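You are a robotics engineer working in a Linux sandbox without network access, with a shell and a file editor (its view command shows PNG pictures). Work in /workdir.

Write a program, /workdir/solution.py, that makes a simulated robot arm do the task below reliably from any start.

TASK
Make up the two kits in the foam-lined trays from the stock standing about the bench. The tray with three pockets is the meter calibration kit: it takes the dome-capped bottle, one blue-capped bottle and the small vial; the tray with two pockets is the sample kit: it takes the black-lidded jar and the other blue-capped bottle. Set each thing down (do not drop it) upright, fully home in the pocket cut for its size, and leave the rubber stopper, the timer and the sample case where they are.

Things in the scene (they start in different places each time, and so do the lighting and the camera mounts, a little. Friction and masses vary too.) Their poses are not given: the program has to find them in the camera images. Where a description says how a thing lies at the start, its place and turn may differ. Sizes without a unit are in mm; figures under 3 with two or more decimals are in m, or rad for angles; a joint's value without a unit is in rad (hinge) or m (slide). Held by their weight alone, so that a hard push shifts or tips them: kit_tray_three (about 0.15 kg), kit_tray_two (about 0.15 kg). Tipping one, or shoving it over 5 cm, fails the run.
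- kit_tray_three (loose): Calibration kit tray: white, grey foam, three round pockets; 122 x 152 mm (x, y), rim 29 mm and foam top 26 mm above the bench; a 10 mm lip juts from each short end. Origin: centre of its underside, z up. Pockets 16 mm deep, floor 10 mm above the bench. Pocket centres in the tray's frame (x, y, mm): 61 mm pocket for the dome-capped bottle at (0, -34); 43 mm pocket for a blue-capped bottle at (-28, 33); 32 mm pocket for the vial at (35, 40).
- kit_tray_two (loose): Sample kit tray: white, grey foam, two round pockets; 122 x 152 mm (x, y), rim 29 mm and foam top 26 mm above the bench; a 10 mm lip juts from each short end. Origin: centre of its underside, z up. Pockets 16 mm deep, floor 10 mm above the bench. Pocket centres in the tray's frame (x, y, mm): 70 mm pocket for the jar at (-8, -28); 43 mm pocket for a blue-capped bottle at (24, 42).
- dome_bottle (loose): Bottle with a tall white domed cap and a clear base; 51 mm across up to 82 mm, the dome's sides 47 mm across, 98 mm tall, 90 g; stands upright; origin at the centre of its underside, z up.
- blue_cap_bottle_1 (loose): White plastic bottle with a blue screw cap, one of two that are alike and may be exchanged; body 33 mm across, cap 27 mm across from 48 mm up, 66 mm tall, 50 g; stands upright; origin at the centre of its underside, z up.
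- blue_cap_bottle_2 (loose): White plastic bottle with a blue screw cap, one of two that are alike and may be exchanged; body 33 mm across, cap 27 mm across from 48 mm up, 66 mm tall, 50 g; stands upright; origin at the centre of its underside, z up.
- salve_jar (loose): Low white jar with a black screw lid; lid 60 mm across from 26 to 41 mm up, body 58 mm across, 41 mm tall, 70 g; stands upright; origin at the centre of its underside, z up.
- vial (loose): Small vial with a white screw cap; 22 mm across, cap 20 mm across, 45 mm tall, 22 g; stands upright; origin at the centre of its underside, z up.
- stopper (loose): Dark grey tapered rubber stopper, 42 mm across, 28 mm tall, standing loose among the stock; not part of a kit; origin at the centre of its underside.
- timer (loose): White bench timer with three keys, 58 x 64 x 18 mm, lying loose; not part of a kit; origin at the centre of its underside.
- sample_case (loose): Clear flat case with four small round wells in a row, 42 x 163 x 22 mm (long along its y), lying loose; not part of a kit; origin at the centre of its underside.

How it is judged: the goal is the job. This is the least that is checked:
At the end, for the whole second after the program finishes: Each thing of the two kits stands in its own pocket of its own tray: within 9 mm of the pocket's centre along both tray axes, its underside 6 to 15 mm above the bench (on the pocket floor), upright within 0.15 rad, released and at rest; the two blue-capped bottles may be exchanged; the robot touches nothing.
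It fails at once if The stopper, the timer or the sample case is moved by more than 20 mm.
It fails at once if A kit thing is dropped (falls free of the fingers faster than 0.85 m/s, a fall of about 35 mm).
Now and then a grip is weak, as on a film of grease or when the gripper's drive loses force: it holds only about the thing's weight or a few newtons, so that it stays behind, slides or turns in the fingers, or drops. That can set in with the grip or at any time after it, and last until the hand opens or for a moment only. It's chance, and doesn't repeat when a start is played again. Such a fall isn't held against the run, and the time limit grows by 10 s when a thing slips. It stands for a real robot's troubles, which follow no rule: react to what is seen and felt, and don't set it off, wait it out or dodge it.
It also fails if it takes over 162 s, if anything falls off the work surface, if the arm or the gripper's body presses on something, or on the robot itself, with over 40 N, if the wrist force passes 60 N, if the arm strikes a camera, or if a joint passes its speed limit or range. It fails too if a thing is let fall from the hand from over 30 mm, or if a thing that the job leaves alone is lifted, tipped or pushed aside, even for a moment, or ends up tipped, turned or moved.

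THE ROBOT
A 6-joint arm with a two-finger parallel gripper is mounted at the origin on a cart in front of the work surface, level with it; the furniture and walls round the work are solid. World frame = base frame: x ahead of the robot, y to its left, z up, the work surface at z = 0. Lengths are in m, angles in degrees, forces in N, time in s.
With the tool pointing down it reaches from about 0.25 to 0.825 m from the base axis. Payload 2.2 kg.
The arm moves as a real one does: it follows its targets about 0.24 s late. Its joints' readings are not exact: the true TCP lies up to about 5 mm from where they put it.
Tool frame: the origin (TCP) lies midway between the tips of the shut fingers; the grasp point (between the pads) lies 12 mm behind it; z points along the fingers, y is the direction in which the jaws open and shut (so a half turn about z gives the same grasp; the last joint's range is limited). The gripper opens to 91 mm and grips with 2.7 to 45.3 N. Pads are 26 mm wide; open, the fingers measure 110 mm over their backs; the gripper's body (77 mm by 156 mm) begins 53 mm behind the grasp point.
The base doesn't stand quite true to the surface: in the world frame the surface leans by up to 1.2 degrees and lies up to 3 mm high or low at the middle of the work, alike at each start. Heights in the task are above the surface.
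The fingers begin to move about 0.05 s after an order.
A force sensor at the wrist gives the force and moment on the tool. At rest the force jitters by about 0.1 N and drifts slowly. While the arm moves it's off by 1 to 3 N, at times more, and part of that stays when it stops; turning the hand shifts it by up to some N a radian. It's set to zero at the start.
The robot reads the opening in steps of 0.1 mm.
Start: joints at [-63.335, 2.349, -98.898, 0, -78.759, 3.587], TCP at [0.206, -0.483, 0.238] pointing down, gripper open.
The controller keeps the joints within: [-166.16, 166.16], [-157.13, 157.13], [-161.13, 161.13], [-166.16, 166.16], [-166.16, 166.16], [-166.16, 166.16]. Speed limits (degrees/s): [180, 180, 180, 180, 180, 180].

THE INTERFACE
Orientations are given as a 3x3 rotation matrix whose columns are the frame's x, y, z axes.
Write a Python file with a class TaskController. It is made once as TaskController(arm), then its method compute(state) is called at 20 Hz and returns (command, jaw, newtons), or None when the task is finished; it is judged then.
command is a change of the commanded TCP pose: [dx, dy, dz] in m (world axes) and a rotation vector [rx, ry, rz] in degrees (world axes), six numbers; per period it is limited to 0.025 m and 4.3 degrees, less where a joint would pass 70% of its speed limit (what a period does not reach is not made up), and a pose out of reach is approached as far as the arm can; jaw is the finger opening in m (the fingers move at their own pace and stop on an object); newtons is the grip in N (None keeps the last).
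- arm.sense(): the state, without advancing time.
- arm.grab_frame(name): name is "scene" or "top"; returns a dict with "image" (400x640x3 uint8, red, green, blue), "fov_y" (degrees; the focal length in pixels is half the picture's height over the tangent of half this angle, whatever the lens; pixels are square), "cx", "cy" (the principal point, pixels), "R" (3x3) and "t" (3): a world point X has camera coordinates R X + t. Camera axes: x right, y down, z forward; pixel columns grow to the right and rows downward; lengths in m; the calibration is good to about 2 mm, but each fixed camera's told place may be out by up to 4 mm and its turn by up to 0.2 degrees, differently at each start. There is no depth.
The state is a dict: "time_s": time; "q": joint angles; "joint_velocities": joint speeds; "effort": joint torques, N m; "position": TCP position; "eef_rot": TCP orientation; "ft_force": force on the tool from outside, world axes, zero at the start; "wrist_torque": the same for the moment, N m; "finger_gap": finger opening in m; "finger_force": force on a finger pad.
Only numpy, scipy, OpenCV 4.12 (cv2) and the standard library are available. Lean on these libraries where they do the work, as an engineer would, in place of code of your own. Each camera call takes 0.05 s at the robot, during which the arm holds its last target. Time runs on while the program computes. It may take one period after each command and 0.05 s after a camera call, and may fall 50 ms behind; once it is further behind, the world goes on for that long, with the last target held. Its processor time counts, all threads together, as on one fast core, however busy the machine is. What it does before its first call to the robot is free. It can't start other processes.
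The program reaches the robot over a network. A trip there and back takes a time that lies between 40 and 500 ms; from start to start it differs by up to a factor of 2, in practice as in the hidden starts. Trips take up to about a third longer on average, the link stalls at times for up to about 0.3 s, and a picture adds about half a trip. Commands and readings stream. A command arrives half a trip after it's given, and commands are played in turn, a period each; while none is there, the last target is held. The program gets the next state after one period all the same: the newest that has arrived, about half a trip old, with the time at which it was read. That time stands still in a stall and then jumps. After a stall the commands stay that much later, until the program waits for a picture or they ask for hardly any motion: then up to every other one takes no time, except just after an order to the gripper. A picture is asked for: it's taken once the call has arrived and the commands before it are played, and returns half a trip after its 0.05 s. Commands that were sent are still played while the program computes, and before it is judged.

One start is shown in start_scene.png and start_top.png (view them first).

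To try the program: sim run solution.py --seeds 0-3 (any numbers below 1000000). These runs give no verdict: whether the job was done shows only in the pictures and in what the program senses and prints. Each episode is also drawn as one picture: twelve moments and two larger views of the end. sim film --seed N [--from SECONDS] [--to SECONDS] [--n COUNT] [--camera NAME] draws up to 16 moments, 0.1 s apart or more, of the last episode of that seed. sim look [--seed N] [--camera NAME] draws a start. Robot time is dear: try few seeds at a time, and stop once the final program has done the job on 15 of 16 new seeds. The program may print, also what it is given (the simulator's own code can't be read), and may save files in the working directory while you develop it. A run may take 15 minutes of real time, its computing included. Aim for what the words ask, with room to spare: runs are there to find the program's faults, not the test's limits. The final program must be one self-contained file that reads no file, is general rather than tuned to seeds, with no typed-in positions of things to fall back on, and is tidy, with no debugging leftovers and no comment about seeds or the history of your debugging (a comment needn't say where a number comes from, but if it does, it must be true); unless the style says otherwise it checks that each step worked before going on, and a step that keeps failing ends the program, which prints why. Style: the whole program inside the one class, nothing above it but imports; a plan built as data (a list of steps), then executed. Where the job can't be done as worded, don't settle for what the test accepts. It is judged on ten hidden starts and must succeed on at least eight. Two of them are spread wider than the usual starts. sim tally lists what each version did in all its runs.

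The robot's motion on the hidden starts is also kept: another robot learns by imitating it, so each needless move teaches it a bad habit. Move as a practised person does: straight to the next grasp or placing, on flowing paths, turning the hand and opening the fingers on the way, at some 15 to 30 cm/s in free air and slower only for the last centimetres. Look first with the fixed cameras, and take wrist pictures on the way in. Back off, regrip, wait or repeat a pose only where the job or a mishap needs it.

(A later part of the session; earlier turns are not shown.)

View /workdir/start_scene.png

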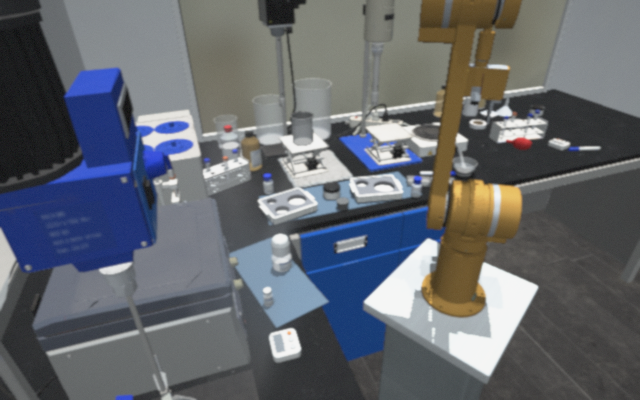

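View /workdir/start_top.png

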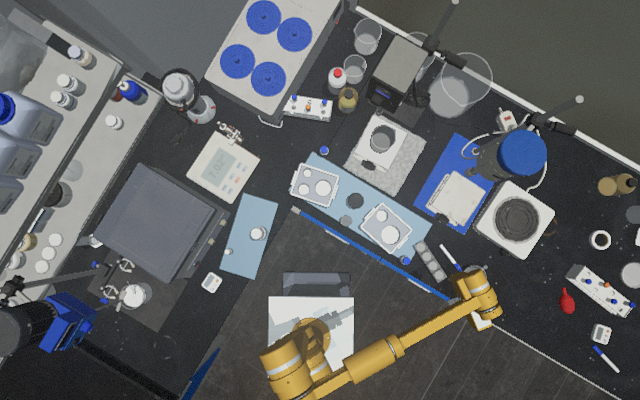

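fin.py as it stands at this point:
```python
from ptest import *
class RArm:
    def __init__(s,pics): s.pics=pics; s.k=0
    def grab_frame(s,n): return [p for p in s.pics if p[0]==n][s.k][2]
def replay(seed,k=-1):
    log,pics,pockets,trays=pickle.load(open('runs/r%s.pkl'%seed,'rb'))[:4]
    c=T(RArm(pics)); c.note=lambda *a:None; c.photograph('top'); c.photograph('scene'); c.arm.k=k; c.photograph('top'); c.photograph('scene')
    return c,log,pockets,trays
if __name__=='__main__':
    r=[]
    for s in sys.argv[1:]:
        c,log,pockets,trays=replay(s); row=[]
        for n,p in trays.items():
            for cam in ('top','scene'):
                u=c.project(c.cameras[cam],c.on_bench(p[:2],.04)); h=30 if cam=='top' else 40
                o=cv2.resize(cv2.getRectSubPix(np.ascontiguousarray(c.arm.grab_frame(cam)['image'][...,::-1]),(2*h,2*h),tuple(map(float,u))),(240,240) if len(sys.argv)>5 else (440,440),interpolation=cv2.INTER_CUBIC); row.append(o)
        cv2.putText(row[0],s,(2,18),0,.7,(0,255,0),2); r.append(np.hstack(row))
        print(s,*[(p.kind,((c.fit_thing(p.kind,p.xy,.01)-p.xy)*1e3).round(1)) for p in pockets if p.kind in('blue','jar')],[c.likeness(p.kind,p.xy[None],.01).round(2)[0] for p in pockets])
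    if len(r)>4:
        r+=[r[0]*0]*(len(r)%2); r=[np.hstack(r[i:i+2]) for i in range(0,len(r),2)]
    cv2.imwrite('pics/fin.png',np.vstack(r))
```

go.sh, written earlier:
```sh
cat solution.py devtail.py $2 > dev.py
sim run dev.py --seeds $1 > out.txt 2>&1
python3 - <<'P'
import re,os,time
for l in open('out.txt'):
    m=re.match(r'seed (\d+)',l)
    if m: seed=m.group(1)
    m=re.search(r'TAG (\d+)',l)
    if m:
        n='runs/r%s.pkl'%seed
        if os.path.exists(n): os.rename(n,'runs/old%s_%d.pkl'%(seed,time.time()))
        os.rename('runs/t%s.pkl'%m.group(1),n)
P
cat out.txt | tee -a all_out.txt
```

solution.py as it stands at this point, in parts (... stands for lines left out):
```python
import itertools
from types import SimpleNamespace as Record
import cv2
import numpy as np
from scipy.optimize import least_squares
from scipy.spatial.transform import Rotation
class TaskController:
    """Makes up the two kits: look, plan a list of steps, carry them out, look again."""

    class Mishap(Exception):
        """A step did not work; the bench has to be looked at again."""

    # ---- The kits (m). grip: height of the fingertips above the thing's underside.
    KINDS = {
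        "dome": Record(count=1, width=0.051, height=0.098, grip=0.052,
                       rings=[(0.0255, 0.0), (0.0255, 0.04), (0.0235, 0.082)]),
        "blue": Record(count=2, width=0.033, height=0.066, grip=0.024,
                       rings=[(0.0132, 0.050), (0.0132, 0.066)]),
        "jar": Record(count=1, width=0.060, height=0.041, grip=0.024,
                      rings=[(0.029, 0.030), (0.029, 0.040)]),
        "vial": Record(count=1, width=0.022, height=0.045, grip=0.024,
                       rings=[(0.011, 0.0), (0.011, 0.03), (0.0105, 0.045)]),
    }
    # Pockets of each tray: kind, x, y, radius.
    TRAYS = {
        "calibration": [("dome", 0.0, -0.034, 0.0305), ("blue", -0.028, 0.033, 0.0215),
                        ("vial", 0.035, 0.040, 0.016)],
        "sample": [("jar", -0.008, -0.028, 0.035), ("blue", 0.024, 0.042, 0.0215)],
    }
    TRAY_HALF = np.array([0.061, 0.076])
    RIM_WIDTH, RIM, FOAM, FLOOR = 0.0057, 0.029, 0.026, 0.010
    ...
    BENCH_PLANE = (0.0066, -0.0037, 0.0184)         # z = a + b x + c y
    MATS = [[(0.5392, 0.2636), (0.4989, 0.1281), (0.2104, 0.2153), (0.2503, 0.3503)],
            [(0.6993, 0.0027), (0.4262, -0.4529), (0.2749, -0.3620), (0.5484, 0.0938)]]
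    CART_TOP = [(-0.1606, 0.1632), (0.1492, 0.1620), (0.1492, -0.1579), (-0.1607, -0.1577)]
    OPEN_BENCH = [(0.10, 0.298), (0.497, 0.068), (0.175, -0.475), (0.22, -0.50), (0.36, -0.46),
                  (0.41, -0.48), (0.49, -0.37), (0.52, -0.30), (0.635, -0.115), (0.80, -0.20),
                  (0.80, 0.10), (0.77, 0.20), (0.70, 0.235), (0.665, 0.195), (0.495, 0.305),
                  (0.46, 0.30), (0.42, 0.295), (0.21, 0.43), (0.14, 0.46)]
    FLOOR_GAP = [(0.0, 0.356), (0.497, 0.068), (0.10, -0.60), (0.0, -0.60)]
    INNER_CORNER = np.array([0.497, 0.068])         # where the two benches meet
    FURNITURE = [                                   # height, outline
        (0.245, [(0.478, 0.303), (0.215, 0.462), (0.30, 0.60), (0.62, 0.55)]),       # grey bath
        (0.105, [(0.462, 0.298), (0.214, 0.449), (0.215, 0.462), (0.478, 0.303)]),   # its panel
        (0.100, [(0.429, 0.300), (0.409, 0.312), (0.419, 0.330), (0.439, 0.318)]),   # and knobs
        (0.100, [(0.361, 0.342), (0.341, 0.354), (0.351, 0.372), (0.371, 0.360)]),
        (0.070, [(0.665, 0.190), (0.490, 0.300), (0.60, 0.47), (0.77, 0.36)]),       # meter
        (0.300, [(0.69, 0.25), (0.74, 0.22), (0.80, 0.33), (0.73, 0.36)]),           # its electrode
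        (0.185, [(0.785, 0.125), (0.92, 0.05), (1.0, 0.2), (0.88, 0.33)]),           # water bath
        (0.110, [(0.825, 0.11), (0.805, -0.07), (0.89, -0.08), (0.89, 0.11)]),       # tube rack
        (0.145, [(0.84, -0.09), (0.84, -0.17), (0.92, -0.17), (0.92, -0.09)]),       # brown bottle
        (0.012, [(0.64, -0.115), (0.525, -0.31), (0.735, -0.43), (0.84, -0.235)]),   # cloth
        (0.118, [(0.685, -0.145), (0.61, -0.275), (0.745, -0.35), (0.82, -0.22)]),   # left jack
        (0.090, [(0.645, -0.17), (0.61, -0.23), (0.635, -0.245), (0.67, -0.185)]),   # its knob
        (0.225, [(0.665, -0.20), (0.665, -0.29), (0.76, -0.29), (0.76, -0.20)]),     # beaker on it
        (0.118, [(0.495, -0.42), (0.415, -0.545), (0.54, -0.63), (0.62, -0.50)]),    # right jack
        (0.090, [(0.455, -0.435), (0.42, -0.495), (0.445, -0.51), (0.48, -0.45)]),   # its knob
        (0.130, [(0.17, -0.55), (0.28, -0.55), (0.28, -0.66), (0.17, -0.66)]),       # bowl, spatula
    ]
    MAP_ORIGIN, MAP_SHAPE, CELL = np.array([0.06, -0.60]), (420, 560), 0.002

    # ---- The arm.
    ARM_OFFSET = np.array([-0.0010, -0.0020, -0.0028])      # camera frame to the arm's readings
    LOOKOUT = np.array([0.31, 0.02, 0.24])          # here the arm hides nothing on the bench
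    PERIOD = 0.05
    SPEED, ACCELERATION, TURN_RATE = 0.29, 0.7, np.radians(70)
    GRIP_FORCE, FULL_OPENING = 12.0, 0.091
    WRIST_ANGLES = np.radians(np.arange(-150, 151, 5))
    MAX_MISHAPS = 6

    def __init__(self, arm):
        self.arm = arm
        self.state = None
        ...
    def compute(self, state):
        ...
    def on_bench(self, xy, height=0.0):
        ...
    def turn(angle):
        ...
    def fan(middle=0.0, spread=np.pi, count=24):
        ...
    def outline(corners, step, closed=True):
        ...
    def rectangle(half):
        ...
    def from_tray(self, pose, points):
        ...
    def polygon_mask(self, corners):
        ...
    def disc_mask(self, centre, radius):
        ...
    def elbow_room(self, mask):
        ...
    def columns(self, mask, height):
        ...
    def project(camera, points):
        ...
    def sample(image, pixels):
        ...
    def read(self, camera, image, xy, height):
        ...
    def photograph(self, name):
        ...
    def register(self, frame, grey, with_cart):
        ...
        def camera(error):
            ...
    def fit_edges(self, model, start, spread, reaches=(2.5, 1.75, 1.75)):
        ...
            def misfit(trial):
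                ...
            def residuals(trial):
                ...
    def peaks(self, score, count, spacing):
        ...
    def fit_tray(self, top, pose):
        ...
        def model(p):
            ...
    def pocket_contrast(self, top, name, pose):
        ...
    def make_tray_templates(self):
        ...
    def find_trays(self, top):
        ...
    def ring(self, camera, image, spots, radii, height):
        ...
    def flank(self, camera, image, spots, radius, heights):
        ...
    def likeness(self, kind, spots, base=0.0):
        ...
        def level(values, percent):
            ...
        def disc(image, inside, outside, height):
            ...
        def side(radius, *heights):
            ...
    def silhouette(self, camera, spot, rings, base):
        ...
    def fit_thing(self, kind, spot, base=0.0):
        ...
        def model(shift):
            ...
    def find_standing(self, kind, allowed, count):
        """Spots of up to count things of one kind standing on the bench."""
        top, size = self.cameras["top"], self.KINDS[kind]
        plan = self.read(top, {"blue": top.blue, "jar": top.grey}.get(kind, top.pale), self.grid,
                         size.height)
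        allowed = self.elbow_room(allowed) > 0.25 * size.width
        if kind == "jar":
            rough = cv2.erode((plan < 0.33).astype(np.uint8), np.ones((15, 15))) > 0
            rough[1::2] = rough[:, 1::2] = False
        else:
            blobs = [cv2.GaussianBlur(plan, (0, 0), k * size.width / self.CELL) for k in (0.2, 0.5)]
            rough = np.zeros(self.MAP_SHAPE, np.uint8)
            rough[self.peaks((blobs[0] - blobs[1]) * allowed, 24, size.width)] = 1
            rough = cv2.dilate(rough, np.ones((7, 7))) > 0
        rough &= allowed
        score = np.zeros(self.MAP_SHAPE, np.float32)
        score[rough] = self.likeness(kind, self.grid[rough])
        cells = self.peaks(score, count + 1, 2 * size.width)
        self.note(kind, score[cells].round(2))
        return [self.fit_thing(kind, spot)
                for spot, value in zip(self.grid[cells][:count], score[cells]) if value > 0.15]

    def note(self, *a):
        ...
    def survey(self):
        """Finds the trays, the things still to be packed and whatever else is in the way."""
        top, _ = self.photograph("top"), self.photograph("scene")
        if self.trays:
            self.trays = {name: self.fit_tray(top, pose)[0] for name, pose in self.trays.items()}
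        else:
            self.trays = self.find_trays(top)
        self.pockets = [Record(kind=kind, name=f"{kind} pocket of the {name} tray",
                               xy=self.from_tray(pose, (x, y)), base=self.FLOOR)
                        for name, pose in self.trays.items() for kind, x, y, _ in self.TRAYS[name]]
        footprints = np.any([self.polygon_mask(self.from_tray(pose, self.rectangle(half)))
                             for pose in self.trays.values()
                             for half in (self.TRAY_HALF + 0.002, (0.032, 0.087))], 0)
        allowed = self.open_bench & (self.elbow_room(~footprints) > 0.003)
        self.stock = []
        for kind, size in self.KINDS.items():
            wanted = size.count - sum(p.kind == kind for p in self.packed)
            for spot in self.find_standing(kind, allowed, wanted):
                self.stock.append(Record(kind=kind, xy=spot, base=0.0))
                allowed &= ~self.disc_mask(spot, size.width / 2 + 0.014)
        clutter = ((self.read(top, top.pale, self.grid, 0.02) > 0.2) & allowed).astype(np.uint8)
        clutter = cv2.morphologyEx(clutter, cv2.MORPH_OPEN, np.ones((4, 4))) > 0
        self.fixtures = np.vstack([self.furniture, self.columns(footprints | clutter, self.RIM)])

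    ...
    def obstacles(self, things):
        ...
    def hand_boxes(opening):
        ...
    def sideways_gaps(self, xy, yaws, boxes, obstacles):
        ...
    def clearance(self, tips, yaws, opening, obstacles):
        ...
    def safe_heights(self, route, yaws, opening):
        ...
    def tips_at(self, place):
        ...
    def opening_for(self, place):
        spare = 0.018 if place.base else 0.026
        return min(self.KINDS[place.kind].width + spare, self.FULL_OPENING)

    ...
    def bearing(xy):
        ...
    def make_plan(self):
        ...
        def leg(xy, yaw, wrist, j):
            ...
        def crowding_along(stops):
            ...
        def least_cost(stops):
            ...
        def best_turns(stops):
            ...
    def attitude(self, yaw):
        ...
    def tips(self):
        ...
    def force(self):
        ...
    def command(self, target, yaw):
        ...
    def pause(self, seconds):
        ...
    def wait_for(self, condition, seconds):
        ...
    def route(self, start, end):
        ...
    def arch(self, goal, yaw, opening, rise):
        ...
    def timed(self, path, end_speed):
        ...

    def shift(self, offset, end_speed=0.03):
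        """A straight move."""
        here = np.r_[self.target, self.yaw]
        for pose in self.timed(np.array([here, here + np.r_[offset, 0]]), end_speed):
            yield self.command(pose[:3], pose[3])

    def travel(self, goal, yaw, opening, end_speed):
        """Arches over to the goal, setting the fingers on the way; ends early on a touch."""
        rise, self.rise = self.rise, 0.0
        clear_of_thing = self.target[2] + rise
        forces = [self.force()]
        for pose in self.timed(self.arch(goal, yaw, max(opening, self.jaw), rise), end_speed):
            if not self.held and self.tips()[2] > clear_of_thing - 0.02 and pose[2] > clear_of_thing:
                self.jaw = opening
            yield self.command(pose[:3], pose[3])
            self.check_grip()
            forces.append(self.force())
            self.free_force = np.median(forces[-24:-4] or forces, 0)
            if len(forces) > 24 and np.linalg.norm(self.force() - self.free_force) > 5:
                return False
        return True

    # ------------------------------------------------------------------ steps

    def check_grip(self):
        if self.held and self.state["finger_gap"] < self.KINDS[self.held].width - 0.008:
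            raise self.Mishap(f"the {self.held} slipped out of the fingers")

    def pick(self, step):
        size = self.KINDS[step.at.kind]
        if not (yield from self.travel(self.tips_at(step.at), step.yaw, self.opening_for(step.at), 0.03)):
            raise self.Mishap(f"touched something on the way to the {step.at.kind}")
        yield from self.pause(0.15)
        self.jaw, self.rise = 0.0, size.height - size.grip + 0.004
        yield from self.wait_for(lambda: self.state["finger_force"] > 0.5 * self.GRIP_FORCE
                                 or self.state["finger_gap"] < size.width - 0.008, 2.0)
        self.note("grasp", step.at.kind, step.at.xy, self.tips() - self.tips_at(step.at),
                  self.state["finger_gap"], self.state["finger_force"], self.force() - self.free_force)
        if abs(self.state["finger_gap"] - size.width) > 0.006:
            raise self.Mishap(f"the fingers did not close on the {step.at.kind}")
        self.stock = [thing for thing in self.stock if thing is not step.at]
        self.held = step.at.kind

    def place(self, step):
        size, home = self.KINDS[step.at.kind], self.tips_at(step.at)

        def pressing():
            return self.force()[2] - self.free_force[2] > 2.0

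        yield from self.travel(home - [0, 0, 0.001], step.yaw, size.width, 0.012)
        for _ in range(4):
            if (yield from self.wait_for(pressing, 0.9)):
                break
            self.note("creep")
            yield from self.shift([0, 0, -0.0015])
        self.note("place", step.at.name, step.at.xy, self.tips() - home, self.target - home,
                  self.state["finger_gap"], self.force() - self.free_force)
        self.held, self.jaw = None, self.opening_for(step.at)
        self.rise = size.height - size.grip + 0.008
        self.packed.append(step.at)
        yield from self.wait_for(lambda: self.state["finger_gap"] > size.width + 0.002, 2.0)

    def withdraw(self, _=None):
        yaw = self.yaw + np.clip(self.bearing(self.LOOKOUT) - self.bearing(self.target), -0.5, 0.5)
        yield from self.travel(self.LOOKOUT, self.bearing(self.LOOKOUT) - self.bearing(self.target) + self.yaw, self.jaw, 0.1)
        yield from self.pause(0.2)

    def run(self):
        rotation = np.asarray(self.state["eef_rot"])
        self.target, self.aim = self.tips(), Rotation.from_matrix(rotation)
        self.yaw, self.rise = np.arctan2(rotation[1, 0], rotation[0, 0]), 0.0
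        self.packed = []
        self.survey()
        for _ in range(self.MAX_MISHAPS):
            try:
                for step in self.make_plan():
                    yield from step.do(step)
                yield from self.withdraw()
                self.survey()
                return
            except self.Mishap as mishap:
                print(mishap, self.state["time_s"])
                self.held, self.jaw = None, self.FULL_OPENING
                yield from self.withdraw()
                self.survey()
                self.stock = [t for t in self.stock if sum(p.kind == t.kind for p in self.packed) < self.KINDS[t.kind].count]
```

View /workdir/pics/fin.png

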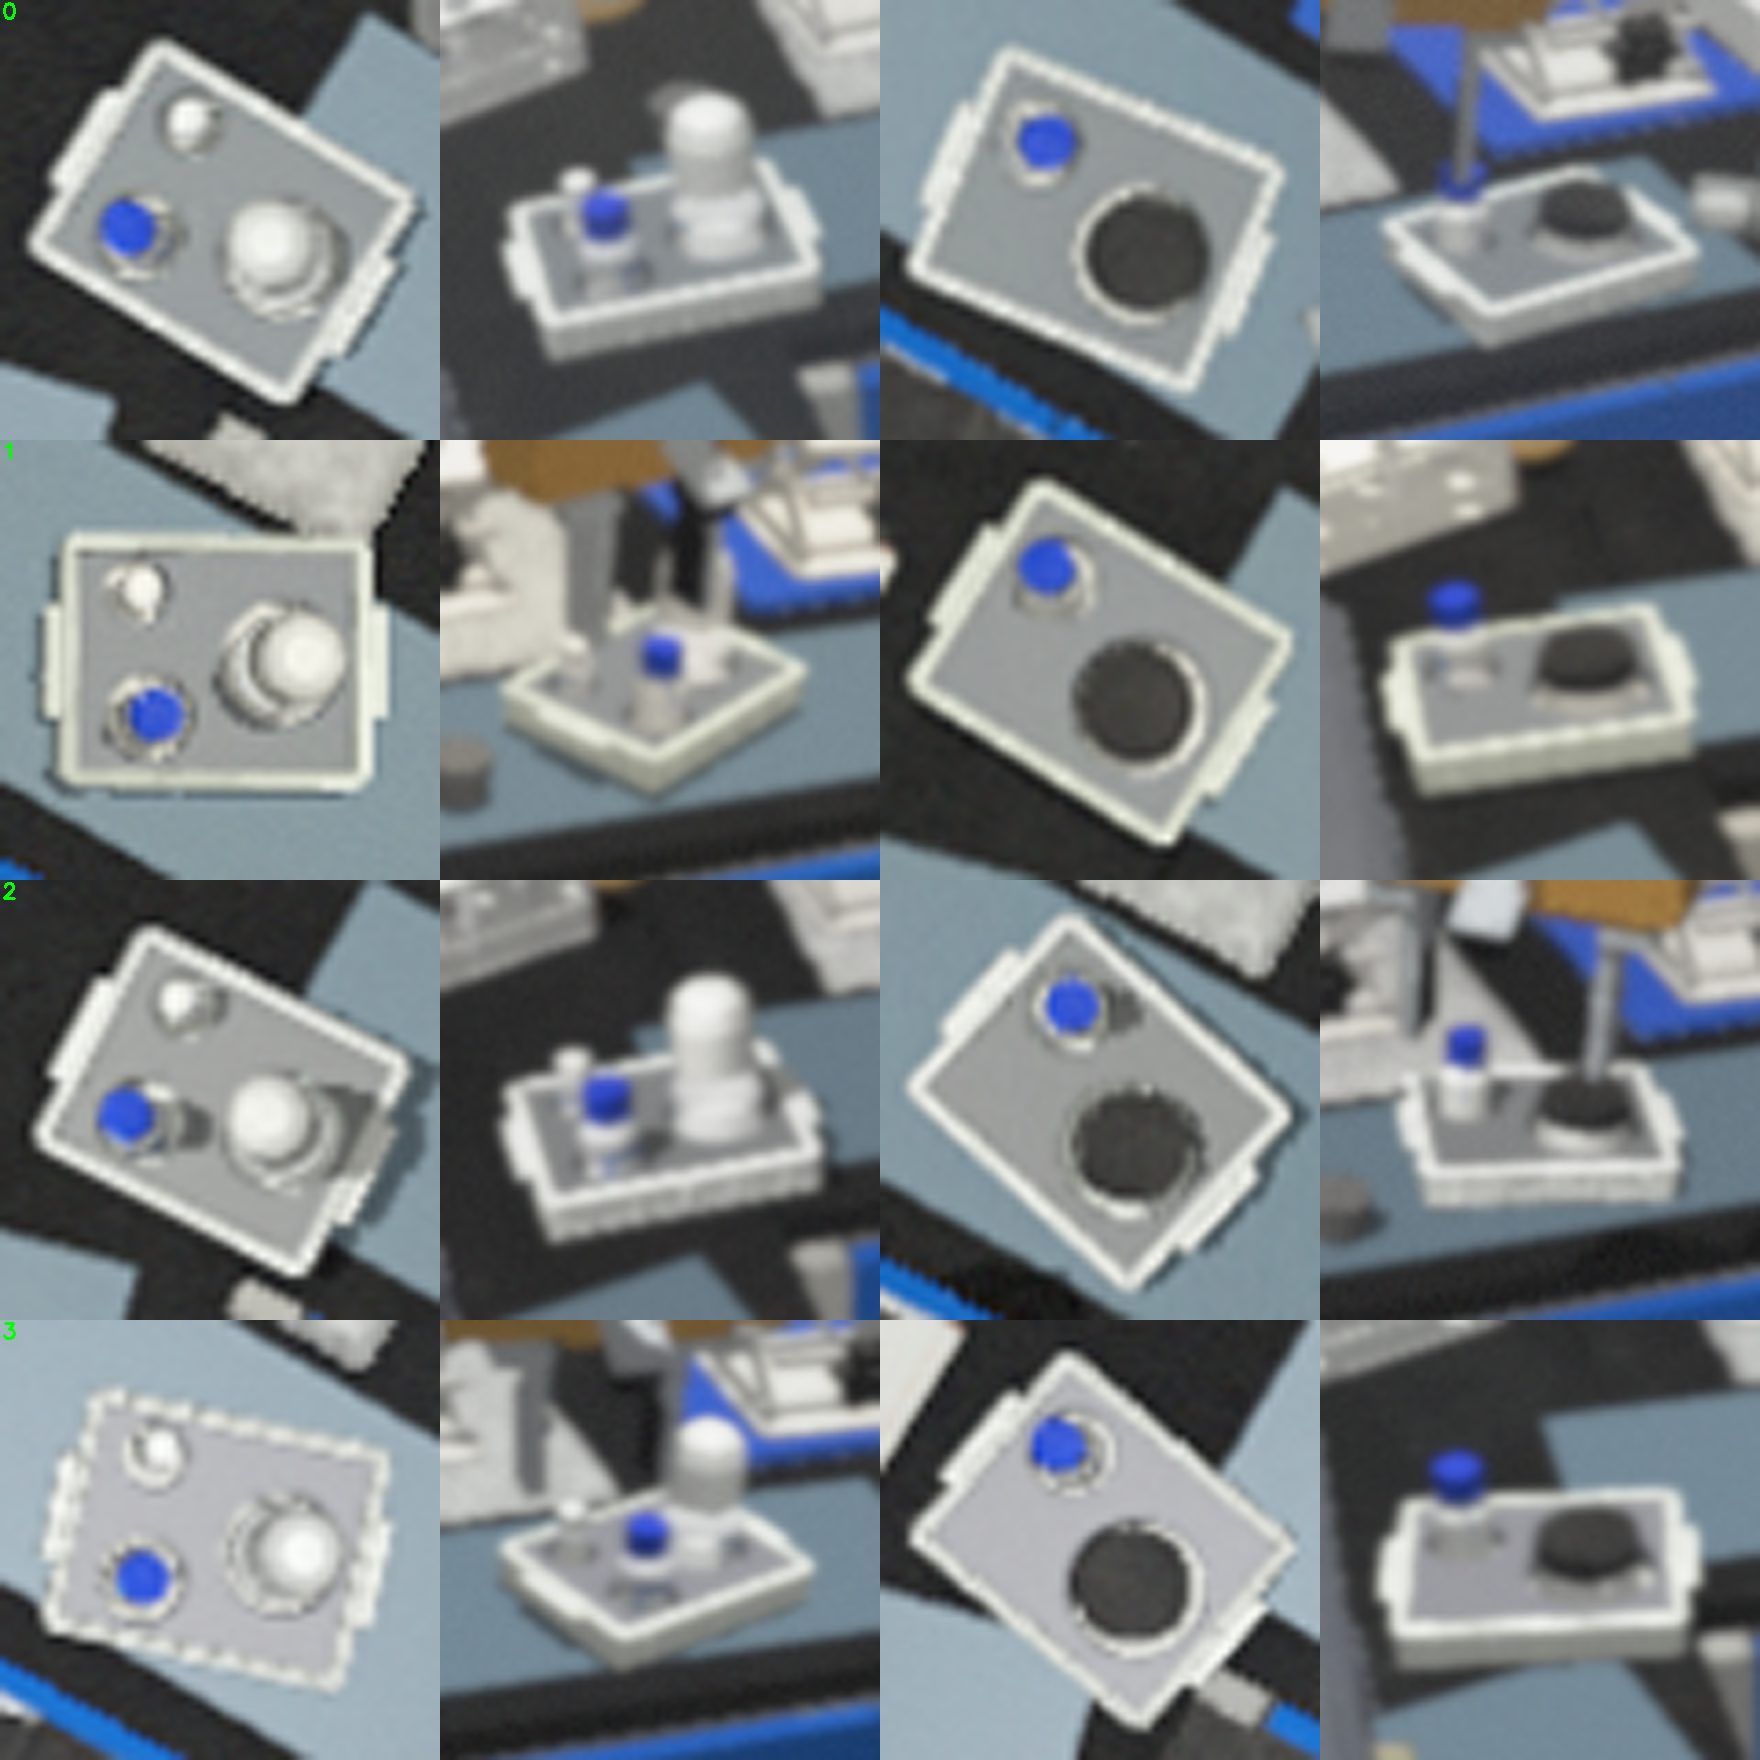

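```bash
cd /workdir; python3 - <<'E'
s=open('solution.py').read()
s=s[:s.index("    def travel(self")]
s=s.replace("LOOKOUT = np.array([0.31, 0.02, 0.24]) ","LOOKOUT = np.array([0.33, -0.05, 0.28])").replace("= 12.0, 0.091","= 10.0, 0.091")
s=s.replace("ARM_OFFSET = np.array([-0.0010, -0.0020,","ARM_OFFSET = np.array([-0.0012, -0.0024,")
s=s.replace("width=0.051,","width=0.051, gap=0.046,").replace("width=0.033,","width=0.033, gap=0.0315,").replace("width=0.060,","width=0.060, gap=0.0575,").replace("width=0.022,","width=0.022, gap=0.0203,")
s=s.replace("return min(self.KINDS[place.kind].width + spare","return min(self.KINDS[place.kind].gap + spare").replace("spare = 0.018 if place.base else 0.026","spare = 0.020 if place.base else 0.026")
s+='''    def travel(self, goal, yaw, opening, end_speed):
        """Arches over to the goal, setting the fingers on the way; False if it ends on a touch."""
        rise, self.rise = self.rise, 0.0
        clear, risen = self.target[2] + rise, not rise
        forces = [self.force()]
        for pose in self.timed(self.arch(goal, yaw, max(opening, self.jaw), rise), end_speed):
            risen = risen or self.tips()[2] > clear - 0.025 and pose[2] > clear
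            if risen and not self.held:
                self.jaw = opening
            yield self.command(pose[:3], pose[3])
            self.check_grip()
            forces.append(self.force())
            self.free_force = np.median(forces[-24:-4] or forces, 0)
            if len(forces) > 24 and np.linalg.norm(self.force() - self.free_force) > 5:
                return False
        return True

    # ------------------------------------------------------------------ steps

    def check_grip(self):
        if self.held and self.state["finger_gap"] < self.KINDS[self.held].gap - 0.009:
            kind, self.held = self.held, None
            raise self.Mishap(f"the {kind} slipped out of the fingers")

    def pressing(self):
        self.check_grip()
        return self.force()[2] - self.free_force[2] > 1.8

    def close_on(self, kind):
        """Closes the fingers; a feeble grip is let go and taken once more."""
        gap, opening = self.KINDS[kind].gap, self.jaw
        for _ in range(2):
            self.jaw = 0.0
            yield from self.wait_for(lambda: self.state["finger_gap"] < gap + 0.002
                                     or self.state["finger_force"] > 1, 2.0)
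            firm = yield from self.wait_for(
                lambda: self.state["finger_force"] > 0.75 * self.GRIP_FORCE, 0.4)
            if abs(self.state["finger_gap"] - gap) > 0.006:
                break
            if firm:
                self.held = kind
                return
            self.note("feeble", self.state["finger_force"])
            yield from self.let_go(opening)
        self.jaw = opening
        yield from self.pause(0.4)
        raise self.Mishap(f"no firm grip on the {kind}")

    def let_go(self, opening):
        loose = min(self.state["finger_gap"] + 0.002, opening - 0.002)
        self.held, self.jaw = None, opening
        if not (yield from self.wait_for(lambda: self.state["finger_gap"] > loose, 2.0)):
            raise self.Mishap("the fingers did not open")

    def pick(self, step):
        thing, size = step.at, self.KINDS[step.at.kind]
        arrived = yield from self.travel(self.tips_at(thing), step.yaw, self.opening_for(thing), 0.03)
        self.rise = size.height - size.grip + 0.004
        if not arrived:
            raise self.Mishap(f"touched something on the way to the {thing.kind}")
        yield from self.pause(0.15)
        yield from self.close_on(thing.kind)
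        self.note("grasp", thing.kind, thing.xy, self.tips() - self.tips_at(thing),
                  self.state["finger_gap"], self.state["finger_force"], self.force() - self.free_force)
        self.stock = [other for other in self.stock if other is not thing]

    def lower_onto(self, place, yaw):
        """Lowers the held thing until it bears; how far short of its place, None if not felt."""
        home = self.tips_at(place)
        yield from self.travel(home - [0, 0, 0.0015], yaw, self.KINDS[place.kind].gap, 0.012)
        felt = yield from self.wait_for(self.pressing, 0.9)
        if not felt:
            self.note("creep")
            yield from self.shift([0, 0, -0.0025])
            felt = yield from self.wait_for(self.pressing, 0.9)
        self.note("place", place.kind, place.xy, self.tips() - home, self.target - home,
                  self.state["finger_gap"], self.force() - self.free_force)
        return self.tips()[2] - home[2] if felt else None

    def release(self, place):
        size = self.KINDS[place.kind]
        yield from self.let_go(self.opening_for(place))
        self.rise = self.on_bench(place.xy, place.base + size.height + 0.008)[2] - self.target[2]

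    def place(self, step):
        pocket = step.at
        short = yield from self.lower_onto(pocket, step.yaw)
        if short is not None and short > 0.012:
            self.rise = short + 0.03
            yield from self.set_aside()
            raise self.Mishap(f"met something {1000 * short:.0f} mm above the floor of the {pocket.name}")
        yield from self.release(pocket)
        self.packed.append(pocket)
        if short is None:
            raise self.Mishap(f"did not feel the floor of the {pocket.name}")

    def free_spot(self, kind):
        """A roomy place on the bench near the hand."""
        taken = np.any([self.clutter] + [self.disc_mask(t.xy, 0.04) for t in self.stock], 0)
        room = np.minimum(self.elbow_room(self.open_bench & ~taken), 0.055)
        score = room - 0.03 * np.linalg.norm(self.grid - self.target[:2], axis=2)
        return Record(kind=kind, base=0.0, xy=self.grid.reshape(-1, 2)[score.argmax()])

    def set_aside(self):
        """Stands the held thing on the bench, to be taken afresh."""
        spot = self.free_spot(self.held)
        yaws = self.bearing(spot.xy) - self.WRIST_ANGLES
        room = self.clearance(self.tips_at(spot), yaws, self.opening_for(spot),
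                              np.vstack([self.fixtures, self.obstacles(self.stock + self.packed)]))
        yaw = yaws[np.argmax(np.minimum(room, 0.025) - 0.003 * np.abs(yaws - self.yaw))]
        yield from self.lower_onto(spot, yaw)
        yield from self.release(spot)
        self.stock.append(spot)

    def withdraw(self, _=None):
        wrist = self.bearing(self.target) - self.yaw
        yield from self.travel(self.LOOKOUT, self.bearing(self.LOOKOUT) - wrist, self.jaw, 0.15)
        yield from self.pause(0.2)

    def run(self):
        rotation = np.asarray(self.state["eef_rot"])
        self.target, self.aim = self.tips(), Rotation.from_matrix(rotation)
        self.yaw, self.rise = np.arctan2(rotation[1, 0], rotation[0, 0]), 0.0
        self.survey()
        for _ in range(self.MAX_MISHAPS):
            try:
                for step in self.make_plan():
                    yield from step.do(step)
                yield from self.withdraw()
                self.survey()
                return
            except self.Mishap as mishap:
                print("MISHAP", mishap, self.state["time_s"])
                yield from self.withdraw()
                self.survey()
'''
s=s.replace("        self.fixtures = np.vstack([self.furniture, self.columns(footprints | clutter, self.RIM)])","        self.clutter = footprints | clutter\n        self.fixtures = np.vstack([self.furniture, self.columns(self.clutter, self.RIM)])")
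s=s.replace("if value > 0.15]",'if value > self.KINDS[kind].least]')
s=s.replace("gap=0.046,","gap=0.046, least=0.62,").replace("gap=0.0315,","gap=0.0315, least=0.6,").replace("gap=0.0575,","gap=0.0575, least=0.7,").replace("gap=0.0203,","gap=0.0203, least=0.4,")
open('solution.py','w').write(s)
E
cat > brief.sh <<'E'
grep -E "^seed.*ran|^seed.*(fail|stop|end)|peaks|MISHAP|creep|feeble|Error|Traceback|File|RECOV|Stop|Done" ${1:-out.txt}
grep " place " ${1:-out.txt} | awk '{print}' | sed 's/\[ */[/g' | awk '{z=$8; gsub(/\]/,"",z); if (z>0.0035) print "short", $0}'
E
time bash go.sh 4-15 >/dev/null; bash brief.sh; python3 fin.py 4 5 6 7 8 9 10 11 12 13 14 15; ls looks | wc -l
```

View /workdir/pics/fin.png

```text
seed 4: ran (38.33 s, 0.7 s of it while the program computed)
  peaks (forces smoothed over 0.04 s; joint_speed as a share of its limit): {'wrist_N': 14.65, 'joint_speed': 0.22}
seed 5: ran (43.4 s, 0.98 s of it while the program computed)
  peaks (forces smoothed over 0.04 s; joint_speed as a share of its limit): {'wrist_N': 19.36, 'joint_speed': 0.24}
    MISHAP the dome slipped out of the fingers 30.275
seed 6: ran (37.27 s, 0.64 s of it while the program computed)
  peaks (forces smoothed over 0.04 s; joint_speed as a share of its limit): {'wrist_N': 16.79, 'joint_speed': 0.5}
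seed 7: ran (33.62 s, 0.65 s of it while the program computed)
  peaks (forces smoothed over 0.04 s; joint_speed as a share of its limit): {'wrist_N': 15.75, 'joint_speed': 0.2}
seed 8: ran (42.78 s, 0.84 s of it while the program computed)
  peaks (forces smoothed over 0.04 s; joint_speed as a share of its limit): {'wrist_N': 8.92, 'joint_speed': 0.32}
    MISHAP the jar slipped out of the fingers 30.3417
seed 9: ran (52.54 s, 1.14 s of it while the program computed)
  peaks (forces smoothed over 0.04 s; joint_speed as a share of its limit): {'wrist_N': 16.53, 'joint_speed': 0.26}
    MISHAP the blue slipped out of the fingers 12.1667
    MISHAP the blue slipped out of the fingers 19.5333
seed 10: ran (42.67 s, 0.82 s of it while the program computed)
  peaks (forces smoothed over 0.04 s; joint_speed as a share of its limit): {'wrist_N': 10.18, 'joint_speed': 0.4}
    MISHAP the jar slipped out of the fingers 30.0417
seed 11: ran (43.38 s, 0.73 s of it while the program computed)
  peaks (forces smoothed over 0.04 s; joint_speed as a share of its limit): {'wrist_N': 13.67, 'joint_speed': 0.36}
    20.34 creep
    MISHAP the jar slipped out of the fingers 31.0917
seed 12: ran (43.53 s, 0.47 s of it while the program computed)
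  peaks (forces smoothed over 0.04 s; joint_speed as a share of its limit): {'wrist_N': 19.61, 'joint_speed': 0.25}
    MISHAP the jar slipped out of the fingers 23.1583
seed 13: ran (41.3 s, 0.83 s of it while the program computed)
  peaks (forces smoothed over 0.04 s; joint_speed as a share of its limit): {'wrist_N': 15.42, 'joint_speed': 0.22}
    24.63 creep
    MISHAP did not feel the floor of the jar pocket of the sample tray 26.0833
seed 14: ran (43.66 s, 0.48 s of it while the program computed)
  peaks (forces smoothed over 0.04 s; joint_speed as a share of its limit): {'wrist_N': 14.69, 'joint_speed': 0.23}
    MISHAP the blue slipped out of the fingers 23.1
seed 15: ran (38.58 s, 1.03 s of it while the program computed)
  peaks (forces smoothed over 0.04 s; joint_speed as a share of its limit): {'wrist_N': 29.2, 'joint_speed': 0.2}
    8.63 creep
short     18.12 place jar [0.5515 -0.0381] [0.0003 -0.0005  0.0056] [0.      0.     -0.0015] 0.056718 [-0.73    1.1052  3.1479]
short     25.69 place jar [0.5754 0.0765] [0.0095 -0.0282  0.054 ] [0.009  -0.028   0.0516] 0.057814 [0.5242 -0.1464 -6.3468]
short     20.62 place dome [0.5794 0.0405] [0.001  -0.0004  0.0043] [0.      0.     -0.0015] 0.045621 [-0.1404  0.6068  5.3281]
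4 ('blue', array([-0.1,  0.3])) ('jar', array([1.1, 2.6])) ('blue', array([0.6, 0. ])) [np.float32(0.3), np.float32(1.35), np.float32(0.2), np.float32(0.48), np.float32(1.31)]
5 ('blue', array([0.8, 0.8])) ('jar', array([-0.1,  1.9])) ('blue', array([-0. ,  0.5])) [np.float32(0.06), np.float32(1.32), np.float32(0.16), np.float32(0.97), np.float32(1.47)]
6 ('blue', array([0.7, 0.1])) ('jar', array([0.6, 0.5])) ('blue', array([ 1.8, -1. ])) [np.float32(0.36), np.float32(1.37), np.float32(0.22), np.float32(1.01), np.float32(1.28)]
7 ('blue', array([ 0.7, -1.2])) ('jar', array([2.8, 0.5])) ('blue', array([-1.6, -0. ])) [np.float32(0.23), np.float32(1.41), np.float32(0.29), np.float32(0.95), np.float32(1.45)]
8 ('blue', array([0.7, 1.1])) ('jar', array([ 1.1, -0.1])) ('blue', array([ 1.6, -2.4])) [np.float32(0.1), np.float32(1.39), np.float32(0.09), np.float32(1.01), np.float32(1.36)]
9 ('blue', array([ 0.4, -0.3])) ('jar', array([ 0.9, -0.1])) ('blue', array([-0.1, -0.3])) [np.float32(0.02), np.float32(1.44), np.float32(0.2), np.float32(1.01), np.float32(1.4)]
10 ('blue', array([-0.3,  1.2])) ('jar', array([ 1.2, -2. ])) ('blue', array([ 1. , -0.6])) [np.float32(0.25), np.float32(1.22), np.float32(0.23), np.float32(1.01), np.float32(1.3)]
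11 ('blue', array([-0.6,  0.1])) ('jar', array([ 2. , -0.2])) ('blue', array([-0.2, -1.1])) [np.float32(0.29), np.float32(1.32), np.float32(0.17), np.float32(1.03), np.float32(1.31)]
12 ('blue', array([-0.6, -0.9])) ('jar', array([-0.5,  1. ])) ('blue', array([0.8, 0.4])) [np.float32(0.25), np.float32(1.39), np.float32(0.29), np.float32(0.95), np.float32(1.43)]
13 ('blue', array([-1.6,  0.6])) ('jar', array([-0.3,  5.7])) ('blue', array([1.2, 0.4])) [np.float32(0.13), np.float32(1.29), np.float32(0.29), np.float32(0.0), np.float32(1.27)]
14 ('blue', array([ 1.1, -1.1])) ('jar', array([0.8, 1.6])) ('blue', array([-0.7,  1.8])) [np.float32(0.16), np.float32(1.27), np.float32(0.38), np.float32(1.02), np.float32(1.25)]
15 ('blue', array([1.3, 0.2])) ('jar', array([ 2.8, -2.6])) ('blue', array([ 1.1, -1.6])) [np.float32(0.13), np.float32(1.37), np.float32(0.1), np.float32(0.88), np.float32(1.25)]
204

real	7m42.301s
user	0m0.094s
sys	0m0.031s
```

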